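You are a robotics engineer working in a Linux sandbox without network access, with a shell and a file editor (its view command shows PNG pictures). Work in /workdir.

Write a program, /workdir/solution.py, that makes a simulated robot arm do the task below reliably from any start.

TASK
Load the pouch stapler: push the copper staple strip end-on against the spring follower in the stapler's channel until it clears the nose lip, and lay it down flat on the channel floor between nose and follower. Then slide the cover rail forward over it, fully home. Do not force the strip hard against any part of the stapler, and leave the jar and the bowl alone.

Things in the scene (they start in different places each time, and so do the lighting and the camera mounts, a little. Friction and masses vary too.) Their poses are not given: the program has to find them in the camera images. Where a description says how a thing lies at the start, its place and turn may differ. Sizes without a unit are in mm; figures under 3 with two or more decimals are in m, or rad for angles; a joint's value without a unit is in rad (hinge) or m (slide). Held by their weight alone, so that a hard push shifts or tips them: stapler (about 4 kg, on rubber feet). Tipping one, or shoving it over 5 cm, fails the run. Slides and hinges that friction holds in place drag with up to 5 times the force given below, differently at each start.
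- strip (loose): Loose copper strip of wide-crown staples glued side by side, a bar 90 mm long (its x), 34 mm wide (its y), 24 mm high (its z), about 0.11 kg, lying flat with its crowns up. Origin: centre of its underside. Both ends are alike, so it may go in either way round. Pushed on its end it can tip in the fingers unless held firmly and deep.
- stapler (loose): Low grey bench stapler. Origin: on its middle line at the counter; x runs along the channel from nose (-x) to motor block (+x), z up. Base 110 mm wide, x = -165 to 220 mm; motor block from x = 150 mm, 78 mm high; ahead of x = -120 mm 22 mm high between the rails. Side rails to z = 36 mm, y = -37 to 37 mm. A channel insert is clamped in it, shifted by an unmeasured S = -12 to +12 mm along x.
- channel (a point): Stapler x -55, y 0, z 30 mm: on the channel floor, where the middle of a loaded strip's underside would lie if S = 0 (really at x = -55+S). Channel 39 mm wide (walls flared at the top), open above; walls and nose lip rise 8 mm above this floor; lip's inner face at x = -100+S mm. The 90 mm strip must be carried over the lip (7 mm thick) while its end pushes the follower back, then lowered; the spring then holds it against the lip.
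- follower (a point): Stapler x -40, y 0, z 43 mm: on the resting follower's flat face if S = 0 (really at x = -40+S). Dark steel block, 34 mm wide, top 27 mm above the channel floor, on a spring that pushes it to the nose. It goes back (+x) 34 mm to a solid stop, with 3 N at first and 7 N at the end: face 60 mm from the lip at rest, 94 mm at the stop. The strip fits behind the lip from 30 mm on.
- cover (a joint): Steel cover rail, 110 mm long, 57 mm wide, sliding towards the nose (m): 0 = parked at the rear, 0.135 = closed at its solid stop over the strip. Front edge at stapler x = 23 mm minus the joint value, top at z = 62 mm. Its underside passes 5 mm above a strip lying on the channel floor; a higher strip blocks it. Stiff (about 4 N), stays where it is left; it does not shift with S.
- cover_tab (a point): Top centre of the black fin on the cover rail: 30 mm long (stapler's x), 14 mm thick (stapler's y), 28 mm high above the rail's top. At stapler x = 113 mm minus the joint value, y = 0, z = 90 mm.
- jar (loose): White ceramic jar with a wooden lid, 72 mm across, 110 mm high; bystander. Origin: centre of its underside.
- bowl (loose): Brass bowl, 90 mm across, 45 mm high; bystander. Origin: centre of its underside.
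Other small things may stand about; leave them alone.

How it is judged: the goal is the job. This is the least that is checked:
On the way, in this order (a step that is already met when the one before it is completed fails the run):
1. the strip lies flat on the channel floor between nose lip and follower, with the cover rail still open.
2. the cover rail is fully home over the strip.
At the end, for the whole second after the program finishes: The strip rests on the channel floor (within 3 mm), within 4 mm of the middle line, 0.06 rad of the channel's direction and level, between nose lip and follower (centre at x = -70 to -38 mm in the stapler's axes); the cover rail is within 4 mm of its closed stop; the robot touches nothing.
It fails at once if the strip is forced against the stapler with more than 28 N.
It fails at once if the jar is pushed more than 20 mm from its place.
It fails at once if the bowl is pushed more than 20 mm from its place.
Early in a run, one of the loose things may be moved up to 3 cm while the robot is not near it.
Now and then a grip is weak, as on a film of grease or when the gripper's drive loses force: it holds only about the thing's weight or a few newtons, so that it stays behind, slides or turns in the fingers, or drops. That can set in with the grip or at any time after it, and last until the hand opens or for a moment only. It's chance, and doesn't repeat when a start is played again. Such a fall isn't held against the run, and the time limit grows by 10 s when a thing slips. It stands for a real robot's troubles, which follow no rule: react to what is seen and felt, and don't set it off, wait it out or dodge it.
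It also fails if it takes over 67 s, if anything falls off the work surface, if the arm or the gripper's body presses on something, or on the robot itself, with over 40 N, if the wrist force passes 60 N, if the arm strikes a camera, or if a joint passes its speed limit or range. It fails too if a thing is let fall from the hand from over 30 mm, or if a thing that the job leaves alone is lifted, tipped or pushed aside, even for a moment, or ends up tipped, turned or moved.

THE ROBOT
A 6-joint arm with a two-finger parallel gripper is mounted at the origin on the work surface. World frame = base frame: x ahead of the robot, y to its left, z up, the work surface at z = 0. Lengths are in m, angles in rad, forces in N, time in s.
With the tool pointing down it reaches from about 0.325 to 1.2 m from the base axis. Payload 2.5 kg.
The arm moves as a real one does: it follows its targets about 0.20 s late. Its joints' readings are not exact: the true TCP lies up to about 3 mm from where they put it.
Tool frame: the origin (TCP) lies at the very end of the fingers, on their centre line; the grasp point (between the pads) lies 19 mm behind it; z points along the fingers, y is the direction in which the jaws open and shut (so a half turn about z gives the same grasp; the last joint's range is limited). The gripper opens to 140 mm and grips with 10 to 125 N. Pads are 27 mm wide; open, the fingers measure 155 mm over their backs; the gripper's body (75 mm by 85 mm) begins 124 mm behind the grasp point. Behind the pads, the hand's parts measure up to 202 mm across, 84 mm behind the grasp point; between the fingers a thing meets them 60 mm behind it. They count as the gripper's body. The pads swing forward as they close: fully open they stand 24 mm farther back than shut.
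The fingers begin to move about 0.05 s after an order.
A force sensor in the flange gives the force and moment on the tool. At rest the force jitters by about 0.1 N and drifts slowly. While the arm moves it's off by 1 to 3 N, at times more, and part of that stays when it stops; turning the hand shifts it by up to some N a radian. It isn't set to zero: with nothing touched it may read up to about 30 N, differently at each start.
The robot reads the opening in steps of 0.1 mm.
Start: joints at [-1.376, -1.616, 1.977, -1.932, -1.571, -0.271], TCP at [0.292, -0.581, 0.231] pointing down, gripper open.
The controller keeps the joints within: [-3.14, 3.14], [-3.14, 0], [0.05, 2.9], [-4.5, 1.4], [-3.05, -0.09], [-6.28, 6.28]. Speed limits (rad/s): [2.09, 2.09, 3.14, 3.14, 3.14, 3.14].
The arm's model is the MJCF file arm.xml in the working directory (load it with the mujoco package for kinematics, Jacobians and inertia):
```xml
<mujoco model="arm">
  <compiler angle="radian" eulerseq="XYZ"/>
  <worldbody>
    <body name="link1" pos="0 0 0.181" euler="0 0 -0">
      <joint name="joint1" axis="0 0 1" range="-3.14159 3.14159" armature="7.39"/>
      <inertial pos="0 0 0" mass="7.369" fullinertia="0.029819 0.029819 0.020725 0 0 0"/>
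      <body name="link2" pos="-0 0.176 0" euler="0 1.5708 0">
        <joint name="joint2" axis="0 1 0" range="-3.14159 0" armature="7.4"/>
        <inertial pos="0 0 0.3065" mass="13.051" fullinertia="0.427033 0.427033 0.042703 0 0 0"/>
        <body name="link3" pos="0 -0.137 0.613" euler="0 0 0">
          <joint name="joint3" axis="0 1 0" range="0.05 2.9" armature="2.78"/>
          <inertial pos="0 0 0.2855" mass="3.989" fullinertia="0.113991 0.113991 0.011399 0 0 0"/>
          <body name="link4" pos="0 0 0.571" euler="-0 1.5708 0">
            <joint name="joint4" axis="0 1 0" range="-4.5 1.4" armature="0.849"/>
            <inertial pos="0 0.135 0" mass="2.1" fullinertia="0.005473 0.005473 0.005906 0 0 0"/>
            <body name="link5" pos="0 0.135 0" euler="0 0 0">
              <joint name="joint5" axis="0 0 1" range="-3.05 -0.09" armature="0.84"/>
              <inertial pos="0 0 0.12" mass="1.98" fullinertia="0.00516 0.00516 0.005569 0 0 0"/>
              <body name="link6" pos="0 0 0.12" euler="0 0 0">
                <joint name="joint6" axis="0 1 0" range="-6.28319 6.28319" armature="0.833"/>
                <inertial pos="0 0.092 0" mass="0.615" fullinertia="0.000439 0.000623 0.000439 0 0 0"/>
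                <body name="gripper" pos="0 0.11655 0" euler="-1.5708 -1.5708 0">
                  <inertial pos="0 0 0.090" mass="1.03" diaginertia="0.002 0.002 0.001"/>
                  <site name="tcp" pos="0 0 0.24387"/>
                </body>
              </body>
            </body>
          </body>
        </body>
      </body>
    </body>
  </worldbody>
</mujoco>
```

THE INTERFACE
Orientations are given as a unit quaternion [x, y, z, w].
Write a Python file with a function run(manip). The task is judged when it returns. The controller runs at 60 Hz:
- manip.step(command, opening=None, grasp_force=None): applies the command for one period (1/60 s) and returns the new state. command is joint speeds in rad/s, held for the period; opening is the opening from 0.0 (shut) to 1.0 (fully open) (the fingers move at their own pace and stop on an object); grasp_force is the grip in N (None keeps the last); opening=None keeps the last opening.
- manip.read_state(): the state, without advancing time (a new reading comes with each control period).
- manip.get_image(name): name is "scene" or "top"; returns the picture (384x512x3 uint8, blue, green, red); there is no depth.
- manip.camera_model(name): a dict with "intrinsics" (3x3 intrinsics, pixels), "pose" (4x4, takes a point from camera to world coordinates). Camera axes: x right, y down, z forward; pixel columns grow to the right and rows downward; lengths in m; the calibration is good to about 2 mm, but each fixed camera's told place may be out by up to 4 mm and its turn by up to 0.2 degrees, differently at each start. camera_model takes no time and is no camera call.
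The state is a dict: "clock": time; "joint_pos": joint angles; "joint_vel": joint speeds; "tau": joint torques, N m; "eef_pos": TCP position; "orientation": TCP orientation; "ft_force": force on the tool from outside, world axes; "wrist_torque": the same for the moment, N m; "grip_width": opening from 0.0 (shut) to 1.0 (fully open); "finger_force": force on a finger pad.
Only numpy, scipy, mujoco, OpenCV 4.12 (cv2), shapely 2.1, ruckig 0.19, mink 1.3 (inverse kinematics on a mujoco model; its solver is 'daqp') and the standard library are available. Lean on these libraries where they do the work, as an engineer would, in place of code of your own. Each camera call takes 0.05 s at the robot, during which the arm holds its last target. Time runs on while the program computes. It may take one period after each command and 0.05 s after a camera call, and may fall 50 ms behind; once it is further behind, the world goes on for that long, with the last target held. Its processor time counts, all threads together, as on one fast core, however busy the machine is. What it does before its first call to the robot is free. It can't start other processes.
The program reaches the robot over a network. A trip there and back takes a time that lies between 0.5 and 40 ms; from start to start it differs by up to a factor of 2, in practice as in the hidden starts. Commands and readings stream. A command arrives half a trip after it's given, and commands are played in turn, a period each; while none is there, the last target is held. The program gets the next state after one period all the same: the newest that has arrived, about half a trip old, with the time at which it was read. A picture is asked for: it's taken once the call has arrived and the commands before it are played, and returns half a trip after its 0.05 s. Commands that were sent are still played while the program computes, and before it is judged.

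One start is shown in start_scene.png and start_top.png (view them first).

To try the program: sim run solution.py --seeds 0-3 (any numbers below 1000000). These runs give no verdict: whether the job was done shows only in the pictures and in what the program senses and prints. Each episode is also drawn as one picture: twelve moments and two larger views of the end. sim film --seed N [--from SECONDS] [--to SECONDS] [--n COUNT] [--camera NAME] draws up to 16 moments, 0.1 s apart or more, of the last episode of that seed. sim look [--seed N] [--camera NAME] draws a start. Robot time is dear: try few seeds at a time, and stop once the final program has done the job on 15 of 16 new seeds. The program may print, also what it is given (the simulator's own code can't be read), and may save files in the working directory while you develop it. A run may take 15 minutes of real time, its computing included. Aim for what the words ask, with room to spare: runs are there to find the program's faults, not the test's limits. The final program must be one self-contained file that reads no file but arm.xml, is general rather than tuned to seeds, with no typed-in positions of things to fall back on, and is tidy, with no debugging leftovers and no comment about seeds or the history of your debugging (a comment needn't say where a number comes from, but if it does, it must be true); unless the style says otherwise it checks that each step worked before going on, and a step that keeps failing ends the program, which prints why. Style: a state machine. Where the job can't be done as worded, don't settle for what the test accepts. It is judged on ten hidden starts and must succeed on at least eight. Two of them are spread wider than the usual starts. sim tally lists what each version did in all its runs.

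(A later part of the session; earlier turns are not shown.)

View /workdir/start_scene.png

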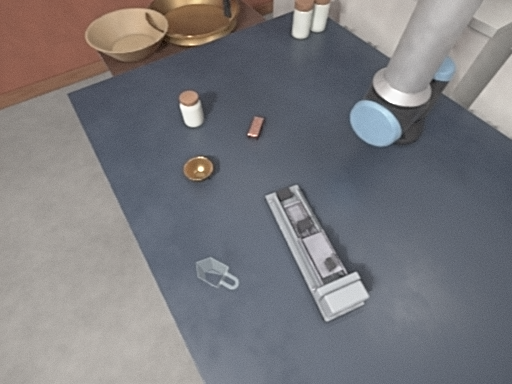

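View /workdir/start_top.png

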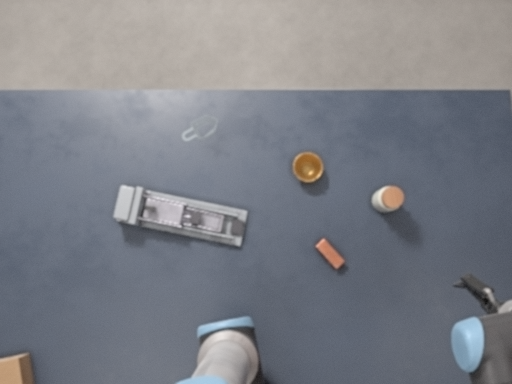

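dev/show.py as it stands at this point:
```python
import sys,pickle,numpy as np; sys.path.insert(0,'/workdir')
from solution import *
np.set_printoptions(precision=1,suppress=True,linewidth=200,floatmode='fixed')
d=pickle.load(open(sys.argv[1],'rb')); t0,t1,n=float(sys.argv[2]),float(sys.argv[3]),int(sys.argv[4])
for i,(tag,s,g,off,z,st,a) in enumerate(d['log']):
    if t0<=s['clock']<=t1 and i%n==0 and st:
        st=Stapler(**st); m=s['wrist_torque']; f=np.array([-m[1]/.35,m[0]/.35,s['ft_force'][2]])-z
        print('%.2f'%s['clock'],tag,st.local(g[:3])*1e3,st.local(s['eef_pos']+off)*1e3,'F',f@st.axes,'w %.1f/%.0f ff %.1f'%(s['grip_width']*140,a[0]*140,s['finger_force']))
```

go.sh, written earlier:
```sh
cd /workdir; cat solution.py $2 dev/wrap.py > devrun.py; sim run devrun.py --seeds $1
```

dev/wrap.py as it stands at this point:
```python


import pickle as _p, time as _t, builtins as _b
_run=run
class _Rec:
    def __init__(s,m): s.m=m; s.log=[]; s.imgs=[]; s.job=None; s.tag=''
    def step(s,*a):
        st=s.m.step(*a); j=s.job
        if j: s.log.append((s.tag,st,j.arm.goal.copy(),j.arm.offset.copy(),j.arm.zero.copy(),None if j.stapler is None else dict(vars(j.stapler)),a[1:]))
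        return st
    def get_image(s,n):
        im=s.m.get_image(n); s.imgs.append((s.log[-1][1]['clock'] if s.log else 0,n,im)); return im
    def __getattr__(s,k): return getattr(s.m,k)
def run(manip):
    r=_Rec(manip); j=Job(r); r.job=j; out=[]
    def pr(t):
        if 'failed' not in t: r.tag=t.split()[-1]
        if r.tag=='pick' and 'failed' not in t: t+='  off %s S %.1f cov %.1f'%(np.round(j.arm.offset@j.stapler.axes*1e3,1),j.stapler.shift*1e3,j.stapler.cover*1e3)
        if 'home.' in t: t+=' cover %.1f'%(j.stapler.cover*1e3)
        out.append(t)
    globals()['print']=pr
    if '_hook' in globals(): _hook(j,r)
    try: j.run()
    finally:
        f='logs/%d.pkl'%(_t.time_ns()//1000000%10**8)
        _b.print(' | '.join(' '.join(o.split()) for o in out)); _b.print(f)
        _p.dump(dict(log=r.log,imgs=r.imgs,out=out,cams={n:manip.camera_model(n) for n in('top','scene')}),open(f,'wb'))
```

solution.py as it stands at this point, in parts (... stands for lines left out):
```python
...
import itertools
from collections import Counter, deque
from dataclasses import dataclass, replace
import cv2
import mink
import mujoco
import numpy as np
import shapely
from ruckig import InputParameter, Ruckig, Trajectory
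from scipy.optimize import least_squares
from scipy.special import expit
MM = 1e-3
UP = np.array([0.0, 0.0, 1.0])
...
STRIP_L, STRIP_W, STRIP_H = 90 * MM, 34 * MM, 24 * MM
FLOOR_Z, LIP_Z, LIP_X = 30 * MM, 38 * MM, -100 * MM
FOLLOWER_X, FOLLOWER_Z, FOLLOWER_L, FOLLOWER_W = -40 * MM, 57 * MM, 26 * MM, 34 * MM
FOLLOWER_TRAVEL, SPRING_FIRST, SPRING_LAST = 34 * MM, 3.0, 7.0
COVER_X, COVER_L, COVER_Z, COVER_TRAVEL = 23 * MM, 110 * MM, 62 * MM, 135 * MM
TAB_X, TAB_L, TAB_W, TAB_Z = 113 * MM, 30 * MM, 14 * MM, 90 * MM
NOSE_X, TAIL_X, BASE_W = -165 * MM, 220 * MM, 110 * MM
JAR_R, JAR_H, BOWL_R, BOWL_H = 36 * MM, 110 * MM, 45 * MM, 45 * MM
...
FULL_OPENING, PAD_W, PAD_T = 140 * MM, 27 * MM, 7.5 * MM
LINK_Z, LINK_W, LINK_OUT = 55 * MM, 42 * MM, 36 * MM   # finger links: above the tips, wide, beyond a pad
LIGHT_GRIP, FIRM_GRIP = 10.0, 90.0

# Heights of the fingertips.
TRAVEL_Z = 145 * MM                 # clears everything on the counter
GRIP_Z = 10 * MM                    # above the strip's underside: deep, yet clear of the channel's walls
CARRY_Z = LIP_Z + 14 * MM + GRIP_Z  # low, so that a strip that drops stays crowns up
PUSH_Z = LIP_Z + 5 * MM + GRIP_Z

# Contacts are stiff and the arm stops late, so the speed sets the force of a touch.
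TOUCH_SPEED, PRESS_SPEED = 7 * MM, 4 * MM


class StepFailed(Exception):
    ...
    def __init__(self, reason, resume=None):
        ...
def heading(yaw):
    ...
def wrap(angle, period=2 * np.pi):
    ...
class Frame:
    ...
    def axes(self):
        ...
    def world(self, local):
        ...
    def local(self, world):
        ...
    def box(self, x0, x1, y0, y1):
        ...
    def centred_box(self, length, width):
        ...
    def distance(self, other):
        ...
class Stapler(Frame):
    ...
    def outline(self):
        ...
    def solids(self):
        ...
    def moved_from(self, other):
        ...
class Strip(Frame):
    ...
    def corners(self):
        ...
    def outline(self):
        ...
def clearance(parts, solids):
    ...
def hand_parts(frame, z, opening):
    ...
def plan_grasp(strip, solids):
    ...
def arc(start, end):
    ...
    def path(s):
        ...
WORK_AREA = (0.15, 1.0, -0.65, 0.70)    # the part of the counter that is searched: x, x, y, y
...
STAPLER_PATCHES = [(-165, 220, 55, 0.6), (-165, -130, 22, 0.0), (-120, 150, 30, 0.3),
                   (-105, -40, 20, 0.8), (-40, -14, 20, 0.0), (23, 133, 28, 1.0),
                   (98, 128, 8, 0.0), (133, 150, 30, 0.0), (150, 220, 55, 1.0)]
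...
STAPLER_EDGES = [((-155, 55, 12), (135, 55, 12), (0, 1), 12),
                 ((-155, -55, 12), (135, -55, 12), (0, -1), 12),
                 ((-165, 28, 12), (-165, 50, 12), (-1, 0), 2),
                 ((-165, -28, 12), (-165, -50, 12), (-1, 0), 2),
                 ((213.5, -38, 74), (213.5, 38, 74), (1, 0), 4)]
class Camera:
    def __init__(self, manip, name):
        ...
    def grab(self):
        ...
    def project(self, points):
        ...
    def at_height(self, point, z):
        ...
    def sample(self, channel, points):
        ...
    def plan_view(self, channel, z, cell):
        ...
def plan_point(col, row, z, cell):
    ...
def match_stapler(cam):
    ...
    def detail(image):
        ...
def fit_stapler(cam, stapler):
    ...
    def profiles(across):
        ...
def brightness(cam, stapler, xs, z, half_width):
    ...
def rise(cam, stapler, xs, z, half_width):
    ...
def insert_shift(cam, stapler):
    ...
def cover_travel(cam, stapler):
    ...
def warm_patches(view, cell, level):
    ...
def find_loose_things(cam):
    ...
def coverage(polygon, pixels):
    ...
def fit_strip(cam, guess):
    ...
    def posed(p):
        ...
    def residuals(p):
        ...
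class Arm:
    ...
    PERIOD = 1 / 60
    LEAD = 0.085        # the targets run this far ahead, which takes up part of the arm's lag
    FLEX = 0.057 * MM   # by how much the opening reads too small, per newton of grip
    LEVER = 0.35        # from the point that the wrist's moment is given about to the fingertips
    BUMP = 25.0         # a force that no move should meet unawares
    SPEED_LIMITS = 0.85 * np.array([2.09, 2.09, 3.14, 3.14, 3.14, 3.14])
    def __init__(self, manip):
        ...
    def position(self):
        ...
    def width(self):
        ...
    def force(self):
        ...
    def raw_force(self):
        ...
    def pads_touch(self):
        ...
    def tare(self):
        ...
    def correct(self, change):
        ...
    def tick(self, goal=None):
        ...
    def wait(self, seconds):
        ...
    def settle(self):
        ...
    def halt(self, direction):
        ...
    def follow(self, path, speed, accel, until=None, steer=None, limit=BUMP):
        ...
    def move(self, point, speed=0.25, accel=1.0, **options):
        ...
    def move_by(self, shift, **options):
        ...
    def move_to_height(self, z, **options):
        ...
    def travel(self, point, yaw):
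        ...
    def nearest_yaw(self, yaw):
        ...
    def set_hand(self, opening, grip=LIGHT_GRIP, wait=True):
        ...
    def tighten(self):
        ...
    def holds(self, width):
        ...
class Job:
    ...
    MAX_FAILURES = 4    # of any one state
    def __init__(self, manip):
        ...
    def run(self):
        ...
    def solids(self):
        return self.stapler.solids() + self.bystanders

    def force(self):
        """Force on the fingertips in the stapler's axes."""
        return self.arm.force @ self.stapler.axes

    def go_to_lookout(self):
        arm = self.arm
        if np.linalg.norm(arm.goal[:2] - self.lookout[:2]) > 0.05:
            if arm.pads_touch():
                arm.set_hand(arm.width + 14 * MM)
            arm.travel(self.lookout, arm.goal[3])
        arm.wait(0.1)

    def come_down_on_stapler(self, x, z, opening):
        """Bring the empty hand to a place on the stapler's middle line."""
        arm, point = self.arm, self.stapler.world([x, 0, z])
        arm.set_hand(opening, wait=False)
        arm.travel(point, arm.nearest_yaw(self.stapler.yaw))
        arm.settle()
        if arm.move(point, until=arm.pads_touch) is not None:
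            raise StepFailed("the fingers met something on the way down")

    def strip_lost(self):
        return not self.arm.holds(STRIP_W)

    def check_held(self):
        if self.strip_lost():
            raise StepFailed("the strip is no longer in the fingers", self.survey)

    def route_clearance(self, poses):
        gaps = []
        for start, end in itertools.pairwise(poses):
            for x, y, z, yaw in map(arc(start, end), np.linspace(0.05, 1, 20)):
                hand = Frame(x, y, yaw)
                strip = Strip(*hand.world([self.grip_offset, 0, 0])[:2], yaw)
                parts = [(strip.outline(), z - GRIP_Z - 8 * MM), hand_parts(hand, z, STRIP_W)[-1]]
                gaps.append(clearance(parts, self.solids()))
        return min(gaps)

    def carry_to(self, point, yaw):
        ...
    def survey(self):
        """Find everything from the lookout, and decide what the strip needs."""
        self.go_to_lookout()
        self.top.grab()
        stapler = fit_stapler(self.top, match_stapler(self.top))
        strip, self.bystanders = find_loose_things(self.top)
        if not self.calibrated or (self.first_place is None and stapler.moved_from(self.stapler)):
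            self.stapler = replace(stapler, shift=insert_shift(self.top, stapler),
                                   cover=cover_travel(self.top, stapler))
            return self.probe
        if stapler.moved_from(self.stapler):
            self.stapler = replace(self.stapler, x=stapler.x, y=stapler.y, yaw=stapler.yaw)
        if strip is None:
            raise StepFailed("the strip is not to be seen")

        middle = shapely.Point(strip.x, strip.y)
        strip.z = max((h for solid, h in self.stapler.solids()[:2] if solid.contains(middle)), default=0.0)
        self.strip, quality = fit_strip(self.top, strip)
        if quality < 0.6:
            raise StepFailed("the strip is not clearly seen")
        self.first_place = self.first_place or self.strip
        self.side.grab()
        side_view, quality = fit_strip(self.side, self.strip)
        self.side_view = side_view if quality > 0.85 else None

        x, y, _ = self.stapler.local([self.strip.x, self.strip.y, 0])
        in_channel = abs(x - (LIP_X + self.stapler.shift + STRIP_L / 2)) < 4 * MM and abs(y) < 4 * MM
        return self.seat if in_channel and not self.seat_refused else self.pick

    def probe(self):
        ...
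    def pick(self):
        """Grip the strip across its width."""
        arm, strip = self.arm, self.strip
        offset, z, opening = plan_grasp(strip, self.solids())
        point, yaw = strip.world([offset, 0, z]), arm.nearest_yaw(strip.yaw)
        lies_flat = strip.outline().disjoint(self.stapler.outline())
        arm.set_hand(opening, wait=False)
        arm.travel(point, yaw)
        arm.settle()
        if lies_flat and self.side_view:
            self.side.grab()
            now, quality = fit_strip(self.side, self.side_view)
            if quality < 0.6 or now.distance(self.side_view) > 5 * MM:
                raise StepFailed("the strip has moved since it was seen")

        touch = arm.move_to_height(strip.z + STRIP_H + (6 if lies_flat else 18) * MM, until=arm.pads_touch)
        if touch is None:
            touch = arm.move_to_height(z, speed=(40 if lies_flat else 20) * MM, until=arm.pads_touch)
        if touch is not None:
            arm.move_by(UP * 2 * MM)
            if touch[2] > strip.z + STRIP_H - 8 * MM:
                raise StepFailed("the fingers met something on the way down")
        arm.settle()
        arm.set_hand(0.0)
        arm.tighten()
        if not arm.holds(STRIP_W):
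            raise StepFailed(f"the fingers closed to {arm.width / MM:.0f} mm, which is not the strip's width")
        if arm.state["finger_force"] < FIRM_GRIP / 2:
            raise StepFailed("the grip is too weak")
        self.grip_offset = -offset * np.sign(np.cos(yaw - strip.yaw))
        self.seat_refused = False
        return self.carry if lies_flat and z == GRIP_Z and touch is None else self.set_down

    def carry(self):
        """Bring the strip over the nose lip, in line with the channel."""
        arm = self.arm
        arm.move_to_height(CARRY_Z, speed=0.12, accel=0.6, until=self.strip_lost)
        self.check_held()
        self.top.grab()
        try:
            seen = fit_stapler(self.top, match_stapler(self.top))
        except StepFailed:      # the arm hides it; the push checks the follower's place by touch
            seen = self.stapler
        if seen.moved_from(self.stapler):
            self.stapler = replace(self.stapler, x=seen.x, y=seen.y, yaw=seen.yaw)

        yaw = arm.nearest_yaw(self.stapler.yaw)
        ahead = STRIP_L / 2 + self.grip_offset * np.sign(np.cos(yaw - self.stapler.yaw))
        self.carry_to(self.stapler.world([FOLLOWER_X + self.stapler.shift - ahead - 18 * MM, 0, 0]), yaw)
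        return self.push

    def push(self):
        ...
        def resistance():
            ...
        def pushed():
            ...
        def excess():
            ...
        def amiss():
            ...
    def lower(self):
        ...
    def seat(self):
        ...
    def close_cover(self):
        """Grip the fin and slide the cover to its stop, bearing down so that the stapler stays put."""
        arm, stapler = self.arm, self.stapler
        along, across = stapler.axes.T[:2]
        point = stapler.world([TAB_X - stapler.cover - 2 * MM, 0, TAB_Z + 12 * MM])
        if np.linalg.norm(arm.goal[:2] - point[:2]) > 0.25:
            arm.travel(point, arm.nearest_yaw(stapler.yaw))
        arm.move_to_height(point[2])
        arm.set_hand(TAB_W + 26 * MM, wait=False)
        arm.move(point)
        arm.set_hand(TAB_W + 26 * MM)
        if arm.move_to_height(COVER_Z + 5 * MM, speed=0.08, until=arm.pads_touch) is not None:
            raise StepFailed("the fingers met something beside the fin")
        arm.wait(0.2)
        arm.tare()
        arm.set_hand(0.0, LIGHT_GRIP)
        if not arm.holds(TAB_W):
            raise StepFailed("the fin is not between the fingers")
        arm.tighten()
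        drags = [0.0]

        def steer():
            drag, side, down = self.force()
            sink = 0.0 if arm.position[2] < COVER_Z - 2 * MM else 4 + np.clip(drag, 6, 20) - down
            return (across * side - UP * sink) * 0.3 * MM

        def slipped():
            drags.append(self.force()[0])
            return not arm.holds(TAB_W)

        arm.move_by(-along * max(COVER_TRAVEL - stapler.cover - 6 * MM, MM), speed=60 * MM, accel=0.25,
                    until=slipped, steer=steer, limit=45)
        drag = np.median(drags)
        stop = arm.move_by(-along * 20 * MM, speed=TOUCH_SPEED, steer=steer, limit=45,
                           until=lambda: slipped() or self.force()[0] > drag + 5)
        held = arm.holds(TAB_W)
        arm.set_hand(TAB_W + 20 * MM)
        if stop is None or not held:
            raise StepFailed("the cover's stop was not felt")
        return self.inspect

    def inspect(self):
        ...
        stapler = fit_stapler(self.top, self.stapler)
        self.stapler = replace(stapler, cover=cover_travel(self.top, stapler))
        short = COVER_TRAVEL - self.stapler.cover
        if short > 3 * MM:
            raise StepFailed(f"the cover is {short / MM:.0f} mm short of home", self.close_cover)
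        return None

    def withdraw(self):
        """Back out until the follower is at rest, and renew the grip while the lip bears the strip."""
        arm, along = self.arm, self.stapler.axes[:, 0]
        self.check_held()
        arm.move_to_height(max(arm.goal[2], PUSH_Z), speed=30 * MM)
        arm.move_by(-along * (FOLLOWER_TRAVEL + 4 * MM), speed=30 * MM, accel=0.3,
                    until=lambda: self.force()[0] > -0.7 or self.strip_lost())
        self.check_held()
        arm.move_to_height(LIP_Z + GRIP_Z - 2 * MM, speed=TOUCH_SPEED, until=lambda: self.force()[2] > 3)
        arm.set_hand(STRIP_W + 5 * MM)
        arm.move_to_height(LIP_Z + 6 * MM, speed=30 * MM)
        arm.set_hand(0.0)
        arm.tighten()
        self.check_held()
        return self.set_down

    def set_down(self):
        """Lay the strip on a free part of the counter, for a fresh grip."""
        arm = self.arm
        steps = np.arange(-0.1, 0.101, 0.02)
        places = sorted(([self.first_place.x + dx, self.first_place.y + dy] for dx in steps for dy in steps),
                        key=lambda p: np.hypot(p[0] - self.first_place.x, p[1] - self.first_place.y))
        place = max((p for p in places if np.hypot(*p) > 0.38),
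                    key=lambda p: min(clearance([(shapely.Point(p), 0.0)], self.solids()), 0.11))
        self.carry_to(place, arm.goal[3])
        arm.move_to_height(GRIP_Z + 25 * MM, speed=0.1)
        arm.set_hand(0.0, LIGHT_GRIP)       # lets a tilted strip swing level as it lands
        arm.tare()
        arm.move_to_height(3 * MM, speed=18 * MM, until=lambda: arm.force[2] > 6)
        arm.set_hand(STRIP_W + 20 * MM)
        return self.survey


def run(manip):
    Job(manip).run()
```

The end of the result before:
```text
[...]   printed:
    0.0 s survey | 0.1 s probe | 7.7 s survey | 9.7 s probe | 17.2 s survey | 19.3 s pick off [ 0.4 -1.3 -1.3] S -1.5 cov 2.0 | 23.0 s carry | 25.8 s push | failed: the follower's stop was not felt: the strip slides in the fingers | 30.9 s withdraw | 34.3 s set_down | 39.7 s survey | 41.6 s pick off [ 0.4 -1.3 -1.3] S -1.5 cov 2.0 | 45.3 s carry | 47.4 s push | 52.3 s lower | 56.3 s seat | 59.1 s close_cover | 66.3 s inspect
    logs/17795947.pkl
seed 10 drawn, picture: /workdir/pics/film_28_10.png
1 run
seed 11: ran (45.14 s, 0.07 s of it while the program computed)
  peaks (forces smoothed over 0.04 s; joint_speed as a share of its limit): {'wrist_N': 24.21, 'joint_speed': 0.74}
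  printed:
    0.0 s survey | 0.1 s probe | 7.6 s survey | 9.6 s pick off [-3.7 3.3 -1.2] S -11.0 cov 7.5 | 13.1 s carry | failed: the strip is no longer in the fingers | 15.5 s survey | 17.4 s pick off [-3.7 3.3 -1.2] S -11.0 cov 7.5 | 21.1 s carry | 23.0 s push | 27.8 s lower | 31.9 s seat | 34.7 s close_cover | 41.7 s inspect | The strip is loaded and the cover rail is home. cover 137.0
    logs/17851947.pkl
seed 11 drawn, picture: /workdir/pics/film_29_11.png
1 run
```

```bash
cd /workdir; python dev/summ.py logs/17795947.pkl logs/17851947.pkl; python dev/show.py logs/17795947.pkl 27.5 40 10; sim film --seed 10 --from 29 --to 41 --n 12
```

View /workdir/pics/film_29_11.png

```text
picture: /workdir/pics/part_1_10.png
Traceback (most recent call last):
  File "/workdir/dev/summ.py", line 9, in <module>
    d=pickle.load(open(f,'rb')); L=[l for l in d['log'] if l[5]]
                  ~~~~^^^^^^^^
FileNotFoundError: [Errno 2] No such file or directory: 'logs/17795947.pkl'
Traceback (most recent call last):
  File "/workdir/dev/show.py", line 4, in <module>
    d=pickle.load(open(sys.argv[1],'rb')); t0,t1,n=float(sys.argv[2]),float(sys.argv[3]),int(sys.argv[4])
                  ~~~~^^^^^^^^^^^^^^^^^^
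FileNotFoundError: [Errno 2] No such file or directory: 'logs/17795947.pkl'
```

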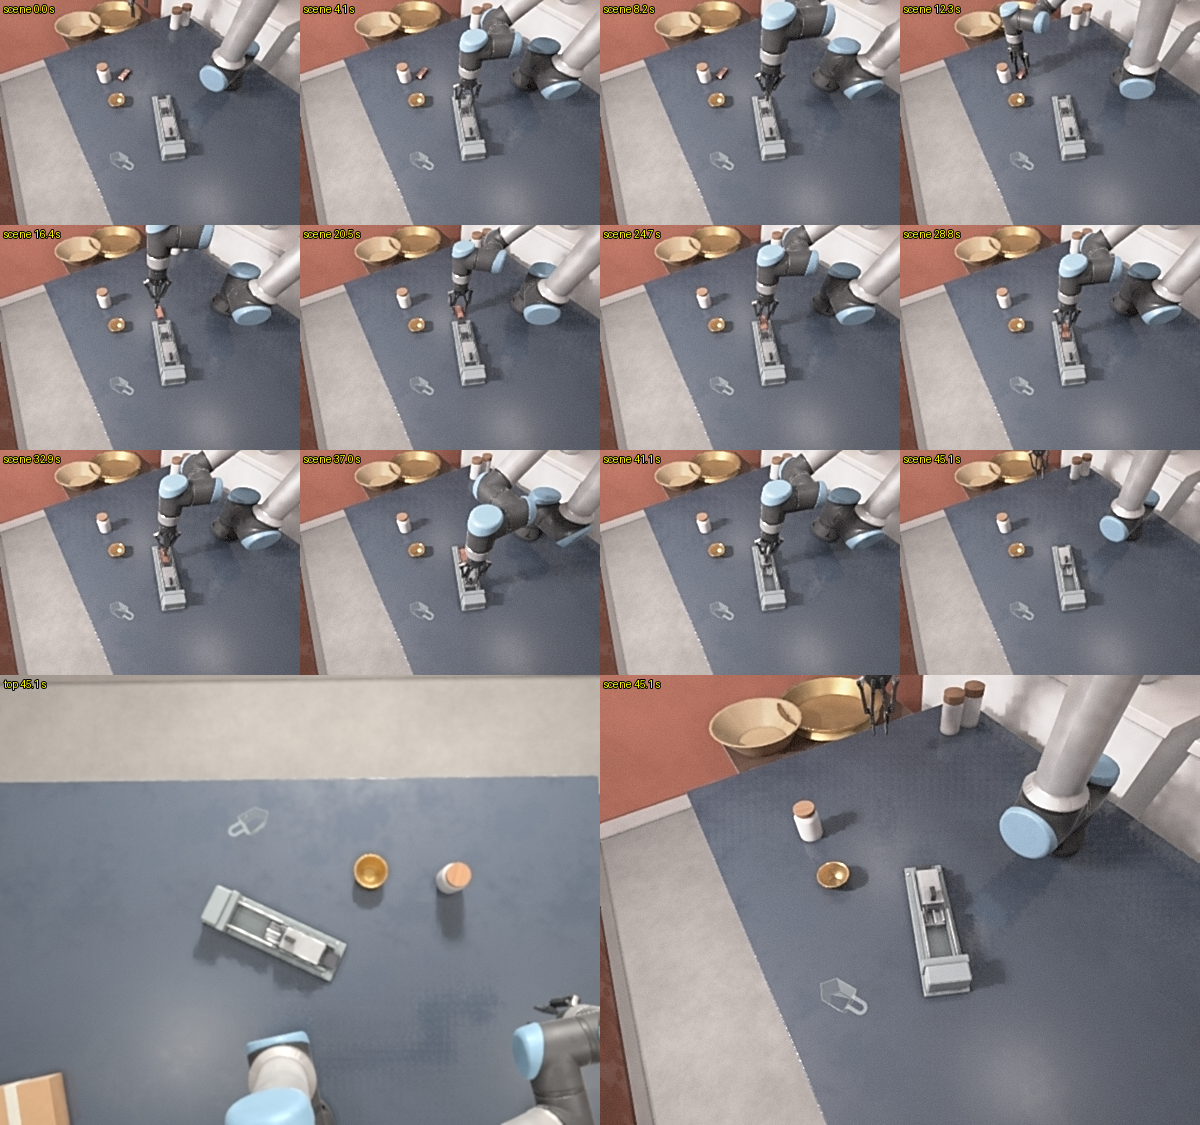

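```bash
cd /workdir; python dev/summ.py logs/17851947.pkl; python dev/show.py logs/17851947.pkl 14.6 15.6 4; python - <<'E'
s=open('solution.py').read()
def rep(a,b):
    global s
    assert s.count(a)==1,(s.count(a),a)
    s=s.replace(a,b)
rep("CARRY_Z = LIP_Z + 14 * MM","CARRY_Z = LIP_Z + 12 * MM")
rep("PUSH_Z = LIP_Z + 5 * MM","PUSH_Z = LIP_Z + 4 * MM")
rep("z - GRIP_Z - 8 * MM)","z - GRIP_Z - 6 * MM)")
rep('''        if not self.calibrated or (self.first_place is None and stapler.moved_from(self.stapler)):
            self.stapler''','''        if self.calibrated and self.first_place is None and stapler.moved_from(self.stapler):
            self.calibrated = self.reconcile(stapler)
        if not self.calibrated:
            self.stapler''')
rep('''        if stapler.moved_from(self.stapler):
            self.stapler = replace(self.stapler, x=stapler.x, y=stapler.y, yaw=stapler.yaw)
        if strip is None:''','''        self.note_stapler(stapler)
        if strip is None:''')
rep('''            seen = fit_stapler(self.top, match_stapler(self.top))
        except StepFailed:      # the arm hides it; the push checks the follower's place by touch
            seen = self.stapler
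        if seen.moved_from(self.stapler):
            self.stapler = replace(self.stapler, x=seen.x, y=seen.y, yaw=seen.yaw)
''','''            self.note_stapler(fit_stapler(self.top, match_stapler(self.top)))
        except StepFailed:
            pass    # the arm hides it; the push still checks the follower's place by touch
''')
rep('''    def go_to_lookout(self):
''','''    def note_stapler(self, seen):
        if seen.moved_from(self.stapler):
            self.stapler = replace(self.stapler, x=seen.x, y=seen.y, yaw=seen.yaw)

    def reconcile(self, seen):
        """The stapler was moved either before the probe or after it.  False if there is no telling which.

        After a long move, only one of the two leaves an offset that the camera's error can explain.
        """
        follower = [FOLLOWER_X + self.stapler.shift, 0, 0]
        step = seen.world(follower) - self.stapler.world(follower)
        if_after, if_before = (np.hypot(*(self.arm.offset + s)[:2]) for s in (0.0, step))
        if min(if_after, if_before) > 10 * MM or max(if_after, if_before) < 15 * MM:
            return False
        if if_before < if_after:
            self.arm.correct(step)
        return True

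    def go_to_lookout(self):
''')
rep('''    def route_clearance(self, poses):
''','''    def facing(self, yaw):
        """+1 if a hand with this heading has its x towards the stapler's rear, else -1."""
        return np.sign(np.cos(yaw - self.stapler.yaw))

    def grip_strip(self):
        arm = self.arm
        arm.settle()
        arm.set_hand(0.0)
        arm.tighten()
        if not arm.holds(STRIP_W):
            raise StepFailed(f"the fingers closed to {arm.width / MM:.0f} mm, not the strip's width", self.survey)
        if arm.state["finger_force"] < FIRM_GRIP / 2:
            raise StepFailed("the grip is too weak", self.survey)

    def route_clearance(self, poses):
''')
rep('''        arm.settle()
        arm.set_hand(0.0)
        arm.tighten()
        if not arm.holds(STRIP_W):
            raise StepFailed(f"the fingers closed to {arm.width / MM:.0f} mm, which is not the strip's width")
        if arm.state["finger_force"] < FIRM_GRIP / 2:
            raise StepFailed("the grip is too weak")
''','''        self.grip_strip()
''')
rep("self.grip_offset * np.sign(np.cos(yaw - self.stapler.yaw))","self.grip_offset * self.facing(yaw)")
rep("speed=60 * MM, accel=0.25","speed=80 * MM, accel=0.25")
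a=s.index('    def withdraw('); b=s.index('def run(manip)')
s=s[:a]+'''    def withdraw(self):
        """Back out until the follower is at rest, and renew the grip while the lip bears the strip."""
        arm, stapler = self.arm, self.stapler
        self.check_held()
        arm.move_to_height(max(arm.goal[2], PUSH_Z), speed=30 * MM)
        if self.force()[0] < -SPRING_FIRST / 2:
            free = arm.move_by(-stapler.axes[:, 0] * (FOLLOWER_TRAVEL + 4 * MM), speed=30 * MM, accel=0.3,
                               until=lambda: self.force()[0] > -0.7 or self.strip_lost())
            if free is not None:    # the strip's end is now at the resting follower's face
                ahead = FOLLOWER_X + stapler.shift - STRIP_L / 2 - stapler.local(free)[0]
                self.grip_offset = np.clip(ahead, -30 * MM, 30 * MM) * self.facing(arm.goal[3])
        self.check_held()
        arm.move_to_height(LIP_Z + GRIP_Z - 2 * MM, speed=TOUCH_SPEED, until=lambda: self.force()[2] > 3)
        arm.set_hand(STRIP_W + 5 * MM)
        if arm.goal[2] < PUSH_Z:
            arm.move_to_height(LIP_Z + 6 * MM, speed=30 * MM)
        self.grip_strip()
        return self.set_down

    def set_down(self):
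        """Lay the strip on a free part of the counter, and grip it afresh: level, deep and in the middle."""
        arm = self.arm
        steps = np.linspace(-0.1, 0.1, 11)
        places = [(self.first_place.x + dx, self.first_place.y + dy) for dx in steps for dy in steps]
        solids = self.solids()

        def merit(place):
            room = clearance([(shapely.Point(place), 0.0)], solids)
            return min(room, 0.1), -np.hypot(*(place - arm.goal[:2]))

        self.carry_to(max((p for p in places if np.hypot(*p) > 0.38), key=merit), arm.goal[3])
        arm.move_to_height(GRIP_Z + 20 * MM, speed=0.1)
        arm.set_hand(0.0, LIGHT_GRIP)       # lets a tilted strip swing level as it lands
        arm.tare()
        arm.move_to_height(3 * MM, speed=18 * MM, until=lambda: arm.force[2] > 6)
        arm.set_hand(STRIP_W + 20 * MM)
        arm.move(Frame(*arm.goal[[0, 1, 3]]).world([self.grip_offset, 0, GRIP_Z]), speed=0.08)
        self.grip_offset = 0.0
        self.grip_strip()
        return self.carry


'''+s[b:]
open('solution.py','w').write(s)
E
sed -i 's/^        _b.print(. | .*$/        _p.dump(dict(log=r.log,imgs=r.imgs,out=out,cams=r.cams),open(f,"wb"))\n&/; /^        _p.dump(dict(log=r.log,imgs=r.imgs,out=out,cams={/d; s/r=_Rec(manip); j/r=_Rec(manip); r.cams={n:manip.camera_model(n) for n in("top","scene")}; j/' dev/wrap.py; tail -8 dev/wrap.py
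bash dev/go.sh 10 dev/h_weak_push.py; bash dev/go.sh 12 dev/h_drop_push.py
```

```text
17851947 peak probe 16 pick 18 push 14 lower 13 seat 12 close_cover 24 | land 41.1 latF 0.9 xend 0.9 seat 53.9 drag 11.8 dy 0.0 | stapler moves 10s:0.1/-0.0 14s:0.1/-0.0 17s:0.1/0.0 22s:0.1/-0.0 44s:0.0/0.0
14.66 carry [-267.0 -166.4   62.0] [-295.9 -185.6   62.1] F [ 0.0 -0.3 -1.3] w 29.2/0 ff 88.3
14.72 carry [-249.9 -154.1   62.0] [-277.9 -174.4   62.2] F [ 0.1 -0.3 -1.5] w 29.2/0 ff 88.3
14.79 carry [-233.5 -141.4   62.0] [-260.4 -162.4   62.2] F [ 0.1 -0.2 -0.7] w 29.2/0 ff 88.3
14.86 carry [-217.8 -128.1   62.0] [-243.5 -150.0   62.3] F [ 0.1 -0.2 -1.1] w 29.2/0 ff 88.3
14.93 carry [-202.9 -114.5   62.0] [-227.4 -137.1   62.3] F [ 0.1 -0.2 -0.4] w 29.2/0 ff 88.3
14.99 carry [-188.7 -100.5   62.0] [-212.0 -123.7   62.3] F [ 0.1 -0.2 -1.4] w 29.2/0 ff 88.3
15.06 carry [-175.3  -86.1   62.0] [-197.3 -109.9   62.3] F [ 0.1 -0.2 -0.6] w 29.2/0 ff 88.3
15.12 carry [-162.6  -71.5   62.0] [-183.4  -95.7   62.3] F [ 0.1 -0.1  0.1] w 29.2/0 ff 88.3
15.19 carry [-150.7  -56.5   62.0] [-170.3  -81.2   62.4] F [ 0.1 -0.1 -1.8] w 29.2/0 ff 88.3
15.26 carry [-140.0  -41.8   62.0] [-157.9  -66.4   62.4] F [ 0.1 -0.1 -0.8] w 29.2/0 ff 88.3
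15.32 carry [-131.3  -29.0   62.0] [-146.5  -51.5   62.4] F [ 0.3  0.2 -2.6] w 29.2/0 ff 88.3
15.39 carry [-124.6  -18.4   62.0] [-136.7  -37.7   62.3] F [ 0.3  0.3 -2.0] w 29.2/0 ff 88.3
15.46 carry [-119.8  -10.2   62.0] [-128.9  -25.8   62.2] F [ 0.3  0.5 -1.5] w 30.2/0 ff 71.1
15.53 carry [-127.5  -14.6   62.0] [-123.0  -16.1   62.2] F [ 0.2  0.3 -0.3] w 41.5/0 ff 0.0
15.59 survey [-127.5  -14.6   63.2] [-119.8   -9.9   62.1] F [ 1.0  1.3 -0.4] w 42.0/0 ff 0.0
        out.append(t)
    globals()['print']=pr
    if '_hook' in globals(): _hook(j,r)
    try: j.run()
    finally:
        f='logs/%d.pkl'%(_t.time_ns()//1000000%10**8)
        _p.dump(dict(log=r.log,imgs=r.imgs,out=out,cams=r.cams),open(f,"wb"))
        _b.print(' | '.join(' '.join(o.split()) for o in out)); _b.print(f)
seed 10: ran (54.68 s, 0.69 s of it while the program computed)
  peaks (forces smoothed over 0.04 s; joint_speed as a share of its limit): {'wrist_N': 19.55, 'joint_speed': 0.72}
  printed:
    0.0 s survey | 0.1 s probe | 7.6 s survey | 9.6 s pick off [ 0.4 -1.2 -1.3] S -1.5 cov 2.0 | 13.4 s carry | 16.2 s push | failed: the follower's stop was not felt: the strip slides in the fingers | 21.2 s withdraw | 24.4 s set_down | 30.5 s carry | 32.5 s push | 37.2 s lower | 41.0 s seat | 43.9 s close_cover | 50.6 s inspect | The strip is loaded and the cover rail is home. cover 136.5
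    logs/17994203.pkl
seed 10 drawn, picture: /workdir/pics/film_30_10.png
1 run
seed 12: ran (67.28 s, 0.47 s of it while the program computed)
  peaks (forces smoothed over 0.04 s; joint_speed as a share of its limit): {'wrist_N': 19.98, 'joint_speed': 0.84}
  printed:
    0.0 s survey | 0.1 s probe | 7.5 s survey | 9.6 s pick off [ 2.9 -1.2 -1.7] S -4.0 cov 1.5 | 13.3 s carry | failed: the strip is no longer in the fingers | 13.8 s survey | 15.6 s pick off [ 2.9 -1.2 -1.7] S -4.0 cov 1.5 | failed: the grip is too weak | 19.3 s survey | 21.4 s pick off [ 2.9 -1.2 -1.7] S -4.0 cov 1.5 | 25.1 s carry | 27.5 s push | failed: the strip is no longer in the fingers | 30.6 s survey | 32.6 s pick off [ 2.9 -1.2 -1.7] S -4.0 cov 1.5 | 37.6 s set_down | 43.7 s carry | 45.8 s push | 50.5 s lower | 54.3 s seat | 57.1 s close_cover | 63.6 s inspect | The strip is loaded and the cover rail is home. cover 135.5
    logs/18089677.pkl
seed 12 drawn, picture: /workdir/pics/film_31_12.png
1 run
```

```bash
cd /workdir; python dev/summ.py logs/17994203.pkl logs/18089677.pkl; python dev/show.py logs/18089677.pkl 12.7 14.0 3;  python dev/show.py logs/18089677.pkl 18.6 19.5 3; python dev/show.py logs/18089677.pkl 35.5 43.7 10; sim film --seed 12 --from 29 --to 44 --n 16
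```

View /workdir/pics/film_31_12.png

```text
17994203 peak probe 16 pick 20 push 13 lower 14 seat 11 close_cover 20 withdraw 12 set_down 22 | land 41.1 latF 0.5 xend 2.2 seat 53.8 drag 6.4 dy 0.3 | stapler moves 10s:17.2/-0.0 14s:0.0/0.0 31s:0.1/0.0 53s:0.0/-0.0
18089677 peak probe 13 pick 18 push 13 lower 13 seat 10 close_cover 20 set_down 21 | land 41.1 latF 0.5 xend 2.2 seat 53.9 drag 8.2 dy 0.2 | stapler moves 10s:0.1/0.0 16s:0.0/-0.0 21s:0.0/0.0 26s:0.3/-0.1 33s:0.3/0.1 44s:0.0/-0.0 66s:0.1/0.0
12.70 pick [-222.6    9.2   10.0] [-222.6    9.3   10.2] F [ 0.1 -0.3  0.1] w 66.0/66 ff 0.0
12.75 pick [-222.6    9.2   10.0] [-222.6    9.3   10.1] F [ 0.1 -0.4  0.4] w 66.0/0 ff 0.0
12.80 pick [-222.6    9.2   10.0] [-222.6    9.2   10.1] F [ 0.1 -0.3  0.1] w 58.1/0 ff 0.0
12.85 pick [-222.6    9.2   10.0] [-222.6    9.2   10.0] F [ 0.1 -0.3  0.3] w 45.8/0 ff 0.0
12.90 pick [-222.6    9.2   10.0] [-222.6    9.2   10.0] F [ 1.5  2.8 13.4] w 33.4/0 ff 7.3
12.95 pick [-222.6    9.2   10.0] [-222.7    9.1   10.1] F [-0.1 -0.7  1.5] w 33.4/0 ff 11.0
13.00 pick [-222.6    9.2   10.0] [-222.7    9.1   10.1] F [ 0.0 -0.3  1.9] w 33.4/0 ff 11.0
13.05 pick [-222.6    9.2   10.0] [-222.7    9.1   10.1] F [0.2 1.2 6.9] w 33.2/0 ff 14.6
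13.10 pick [-222.6    9.2   10.0] [-222.7    9.0   10.2] F [0.3 1.2 8.4] w 32.6/0 ff 27.0
13.15 pick [-222.6    9.2   10.0] [-222.7    8.9   10.3] F [ 0.5  2.0 10.2] w 31.9/0 ff 39.1
13.20 pick [-222.6    9.2   10.0] [-222.8    8.8   10.4] F [ 0.7  2.8 12.2] w 31.2/0 ff 51.1
13.25 pick [-222.6    9.2   10.0] [-222.8    8.7   10.4] F [ 0.9  3.5 13.7] w 30.6/0 ff 63.3
13.30 pick [-222.6    9.2   10.0] [-222.8    8.7   10.5] F [ 1.1  4.2 15.1] w 29.9/0 ff 75.6
13.35 pick [-222.6    9.2   10.0] [-222.8    8.6   10.6] F [ 1.4  5.0 17.0] w 29.2/0 ff 87.9
13.40 carry [-222.6    9.2   10.2] [-222.9    8.6   10.6] F [ 0.6  2.1 11.2] w 29.0/0 ff 88.8
13.45 carry [-222.6    9.2   11.2] [-222.8    8.6   10.6] F [-0.3 -1.1  0.7] w 30.3/0 ff 69.8
13.50 carry [-222.6    9.2   13.7] [-222.6    9.1   10.5] F [ 0.1 -0.3 -1.6] w 33.2/0 ff 14.3
13.55 carry [-222.6    9.2   17.7] [-222.6    9.4   11.5] F [ 0.2 -0.3 -1.4] w 33.4/0 ff 9.1
13.60 carry [-222.6    9.2   23.0] [-222.5    9.5   13.8] F [ 0.0 -0.3 -1.9] w 33.4/0 ff 8.4
13.65 carry [-222.6    9.2   29.0] [-222.5    9.5   17.5] F [ 0.2 -0.2 -1.4] w 33.4/0 ff 7.6
13.70 carry [-222.6    9.2   35.0] [-222.5    9.4   22.4] F [ 0.4 -0.2 -0.8] w 33.4/0 ff 5.2
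13.75 carry [-222.6    9.2   26.1] [-222.6    9.3   28.0] F [ 0.2 -0.2  0.1] w 17.6/0 ff 0.0
13.80 survey [-222.6    9.2   26.6] [-222.7    9.1   33.5] F [ 0.3 -0.0  5.2] w 1.3/0 ff 0.0
13.85 survey [-222.6    9.2   30.1] [-222.9    8.4   34.8] F [ 0.1 -0.5  2.5] w 0.0/0 ff 0.0
13.90 survey [-222.6    9.2   38.4] [-222.7    8.9   33.8] F [ 0.1 -0.2 -0.5] w 0.0/0 ff 0.0
13.95 survey [-222.6    9.2   51.8] [-222.5    9.6   35.4] F [ 0.2 -0.1 -1.9] w 0.0/0 ff 0.0
14.00 survey [-222.6    9.2   69.6] [-222.4    9.9   41.6] F [ 0.3 -0.1 -3.3] w 0.0/0 ff 0.0
18.63 pick [-221.3   10.2   10.0] [-221.3   10.3   10.5] F [ 0.2 -0.2  0.3] w 66.0/66 ff 0.0
18.68 pick [-221.3   10.2   10.0] [-221.3   10.3   10.2] F [ 0.2 -0.2  0.7] w 66.0/0 ff 0.0
18.73 pick [-221.3   10.2   10.0] [-221.3   10.2   10.1] F [ 0.1 -0.2  0.9] w 65.1/0 ff 0.0
18.78 pick [-221.3   10.2   10.0] [-221.3   10.2   10.0] F [ 0.1 -0.2  0.8] w 54.0/0 ff 0.0
18.83 pick [-221.3   10.2   10.0] [-221.3   10.2   10.0] F [ 0.1 -0.1  1.0] w 41.6/0 ff 0.0
18.88 pick [-221.3   10.2   10.0] [-221.4   10.1   10.1] F [1.1 0.1 0.9] w 33.4/0 ff 10.7
18.93 pick [-221.3   10.2   10.0] [-221.4   10.1   10.1] F [0.1 0.0 2.3] w 33.4/0 ff 10.9
18.98 pick [-221.3   10.2   10.0] [-221.4   10.1   10.1] F [ 0.0 -0.0  2.6] w 33.4/0 ff 10.9
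19.03 pick [-221.3   10.2   10.0] [-221.4   10.0   10.1] F [0.1 1.3 9.2] w 33.0/0 ff 19.1
19.08 pick [-221.3   10.2   10.0] [-221.4   10.0   10.2] F [-0.0 -0.3  2.8] w 32.7/0 ff 22.7
19.13 pick [-221.3   10.2   10.0] [-221.4   10.0   10.2] F [-0.1 -0.4  1.0] w 33.4/0 ff 10.6
19.18 pick [-221.3   10.2   10.0] [-221.4   10.1   10.1] F [-0.1 -0.6  1.1] w 33.8/0 ff 3.9
19.23 pick [-221.3   10.2   10.0] [-221.4   10.1   10.1] F [-0.2 -0.6  1.3] w 33.8/0 ff 3.2
19.28 pick [-221.3   10.2   10.0] [-221.4   10.1   10.1] F [-0.2 -0.6  1.2] w 33.8/0 ff 3.1
19.33 survey [-221.3   10.2   10.0] [-221.4   10.1   10.1] F [-0.2 -0.6  1.2] w 33.8/48 ff 3.1
19.38 survey [-221.3   10.2   10.0] [-221.4   10.1   10.1] F [-0.0 -0.2  1.3] w 34.4/48 ff 0.0
19.43 survey [-221.3   10.2   10.0] [-221.3   10.2   10.0] F [ 0.1 -0.1  1.2] w 45.6/48 ff 0.0
19.48 survey [-221.3   10.2   10.0] [-221.3   10.2   10.0] F [ 0.1 -0.2  1.1] w 48.0/48 ff 0.0
35.50 pick [-90.3  -0.5  67.1] [-90.3  -0.5  69.4] F [-0.1  0.0  1.4] w 66.0/66 ff 0.0
35.67 pick [-90.3  -0.5  63.8] [-90.3  -0.5  66.0] F [-0.1 -0.0  1.8] w 66.0/66 ff 0.0
35.83 pick [-90.3  -0.5  60.5] [-90.3  -0.5  62.7] F [-0.1  0.1  1.7] w 66.0/66 ff 0.0
36.00 pick [-90.3  -0.5  57.1] [-90.3  -0.5  59.3] F [-0.1 -0.0  1.6] w 66.0/66 ff 0.0
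36.17 pick [-90.3  -0.5  53.8] [-90.3  -0.5  56.0] F [-0.1 -0.1  1.1] w 66.0/66 ff 0.0
36.33 pick [-90.3  -0.5  50.5] [-90.3  -0.5  52.7] F [-0.1  0.0  1.0] w 66.0/66 ff 0.0
36.50 pick [-90.3  -0.5  47.1] [-90.3  -0.5  49.3] F [-0.1 -0.0  1.2] w 66.0/66 ff 0.0
36.67 pick [-90.3  -0.5  43.8] [-90.3  -0.5  46.0] F [-0.0  0.1  1.4] w 66.0/66 ff 0.0
36.83 pick [-90.3  -0.5  41.0] [-90.3  -0.5  42.7] F [-0.0  0.1  1.1] w 66.0/66 ff 0.0
37.00 pick [-90.3  -0.5  41.0] [-90.3  -0.5  41.1] F [-0.1  0.1  0.9] w 66.0/0 ff 0.0
37.17 pick [-90.3  -0.5  41.0] [-90.3  -0.5  41.0] F [0.3 1.0 5.6] w 33.7/0 ff 11.5
37.33 pick [-90.3  -0.5  41.0] [-90.3  -0.6  41.1] F [0.5 0.7 3.9] w 33.3/0 ff 19.5
37.50 pick [-90.3  -0.5  41.0] [-90.3  -0.8  41.3] F [0.8 2.0 7.9] w 31.2/0 ff 59.6
37.67 set_down [-90.3  -0.5  41.1] [-90.3  -1.0  41.5] F [ 1.1  2.3 10.0] w 29.8/0 ff 88.2
37.83 set_down [-90.3  -0.5  50.4] [-90.3  -0.3  43.1] F [-0.0  0.1 -1.3] w 29.8/0 ff 87.9
38.00 set_down [-90.3  -0.5  70.0] [-90.3  -0.3  57.1] F [-0.1  0.1 -1.1] w 29.8/0 ff 87.9
38.17 set_down [-90.3  -0.5  90.0] [-90.3  -0.6  76.7] F [ 0.0 -0.0 -0.3] w 29.8/0 ff 87.9
38.33 set_down [-90.3  -0.5 110.0] [-90.3  -0.6  96.7] F [-0.0 -0.0 -0.4] w 29.8/0 ff 87.9
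38.50 set_down [-90.3  -0.5 130.0] [-90.3  -0.6 116.7] F [-0.0  0.0  0.2] w 29.8/0 ff 87.9
38.67 set_down [-90.3  -0.5 143.8] [-90.3  -0.7 135.7] F [-0.1  0.0  1.4] w 29.8/0 ff 87.9
38.83 set_down [-90.3  -0.5 145.0] [-90.3  -0.7 144.2] F [-0.0 -0.0  0.4] w 29.8/0 ff 87.9
39.00 set_down [-96.1  -0.8 145.0] [-91.1  -0.5 144.9] F [ 0.4 -0.0  0.6] w 29.8/0 ff 87.9
39.17 set_down [-120.9   -1.5  145.0] [-103.6   -1.1  144.9] F [ 0.4  0.1 -0.1] w 29.8/0 ff 87.9
39.33 set_down [-164.7   -0.2  145.0] [-135.2   -1.6  144.9] F [ 0.4 -0.1  0.3] w 29.8/0 ff 87.9
39.50 set_down [-213.8    5.4  145.0] [-182.1    0.8  144.9] F [-0.2 -0.1  0.4] w 29.8/0 ff 87.9
39.67 set_down [-249.2   12.1  145.0] [-227.2    7.2  144.9] F [-0.6  0.1  0.1] w 29.8/0 ff 87.9
39.83 set_down [-265.3   16.0  145.0] [-255.7   13.4  144.9] F [-0.6  0.1  0.6] w 29.8/0 ff 87.9
40.00 set_down [-266.7   16.4  145.0] [-265.7   16.1  144.9] F [-0.3  0.1 -0.0] w 29.8/0 ff 87.9
40.17 set_down [-266.7   16.4  139.3] [-266.7   16.3  144.2] F [-0.1 -0.0  0.7] w 29.8/0 ff 87.9
40.33 set_down [-266.7   16.4  115.0] [-266.8   16.1  132.0] F [0.1 0.1 0.7] w 29.8/0 ff 87.9
40.50 set_down [-266.7   16.4   81.0] [-267.0   15.8  102.5] F [-0.0  0.0 -0.9] w 29.8/0 ff 87.9
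40.67 set_down [-266.7   16.4   62.3] [-266.8   16.4   73.1] F [-0.1 -0.0 -1.0] w 29.8/0 ff 87.9
40.83 set_down [-266.7   16.4   60.0] [-266.6   16.7   61.1] F [-0.2  0.0 -1.0] w 29.8/0 ff 87.9
41.00 set_down [-266.7   16.4   54.1] [-266.7   16.4   59.4] F [-0.1 -0.0  0.7] w 29.8/0 ff 87.9
41.17 set_down [-266.7   16.4   37.5] [-266.8   16.2   48.1] F [-0.1  0.0  1.1] w 29.8/0 ff 87.9
41.33 set_down [-266.7   16.4   30.0] [-266.7   16.5   33.3] F [-0.1  0.1  0.6] w 29.8/0 ff 87.9
41.50 set_down [-266.7   16.4   30.0] [-266.7   16.6   30.1] F [-0.1 -0.0  0.1] w 30.5/0 ff 71.9
41.67 set_down [-266.7   16.4   28.3] [-266.7   16.4   29.7] F [ 0.0 -0.1  0.4] w 30.5/0 ff 71.9
41.83 set_down [-266.7   16.4   25.3] [-266.7   16.4   27.2] F [ 0.1 -0.1  0.5] w 30.5/0 ff 71.9
42.00 set_down [-266.7   16.4   22.3] [-266.7   16.4   24.2] F [ 0.0 -0.0  0.2] w 30.5/0 ff 71.9
42.17 set_down [-266.7   16.4   19.3] [-266.7   16.5   21.2] F [ 0.0 -0.1 -0.0] w 30.5/0 ff 71.9
42.33 set_down [-266.7   16.4   16.3] [-266.7   16.5   18.2] F [-0.0 -0.1  1.1] w 30.5/0 ff 71.9
42.50 set_down [-266.7   16.4   13.3] [-266.7   16.5   15.2] F [ 0.1 -0.1  0.9] w 30.5/0 ff 71.9
42.67 set_down [-266.7   16.4   10.3] [-266.7   16.5   12.2] F [0.1 0.0 0.4] w 30.5/0 ff 71.9
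42.83 set_down [-266.7   16.4   10.8] [-267.0   15.9   10.0] F [ 4.0  3.6 15.6] w 31.7/54 ff 54.5
43.00 set_down [-266.7   16.4   10.5] [-266.8   16.4   10.3] F [0.1 0.1 0.4] w 54.0/54 ff 0.0
43.17 set_down [-266.7   16.4   10.0] [-266.8   16.4   10.1] F [0.1 0.1 0.0] w 54.0/0 ff 0.0
43.33 set_down [-266.7   16.4   10.0] [-266.8   16.2   10.1] F [0.2 0.2 1.3] w 33.7/0 ff 10.5
43.50 set_down [-266.7   16.4   10.0] [-266.9   16.1   10.2] F [1.0 1.9 8.1] w 32.4/0 ff 30.9
43.67 set_down [-266.7   16.4   10.0] [-267.0   15.9   10.5] F [ 2.0  3.8 15.1] w 30.1/0 ff 71.3
picture: /workdir/pics/part_2_12.png
```

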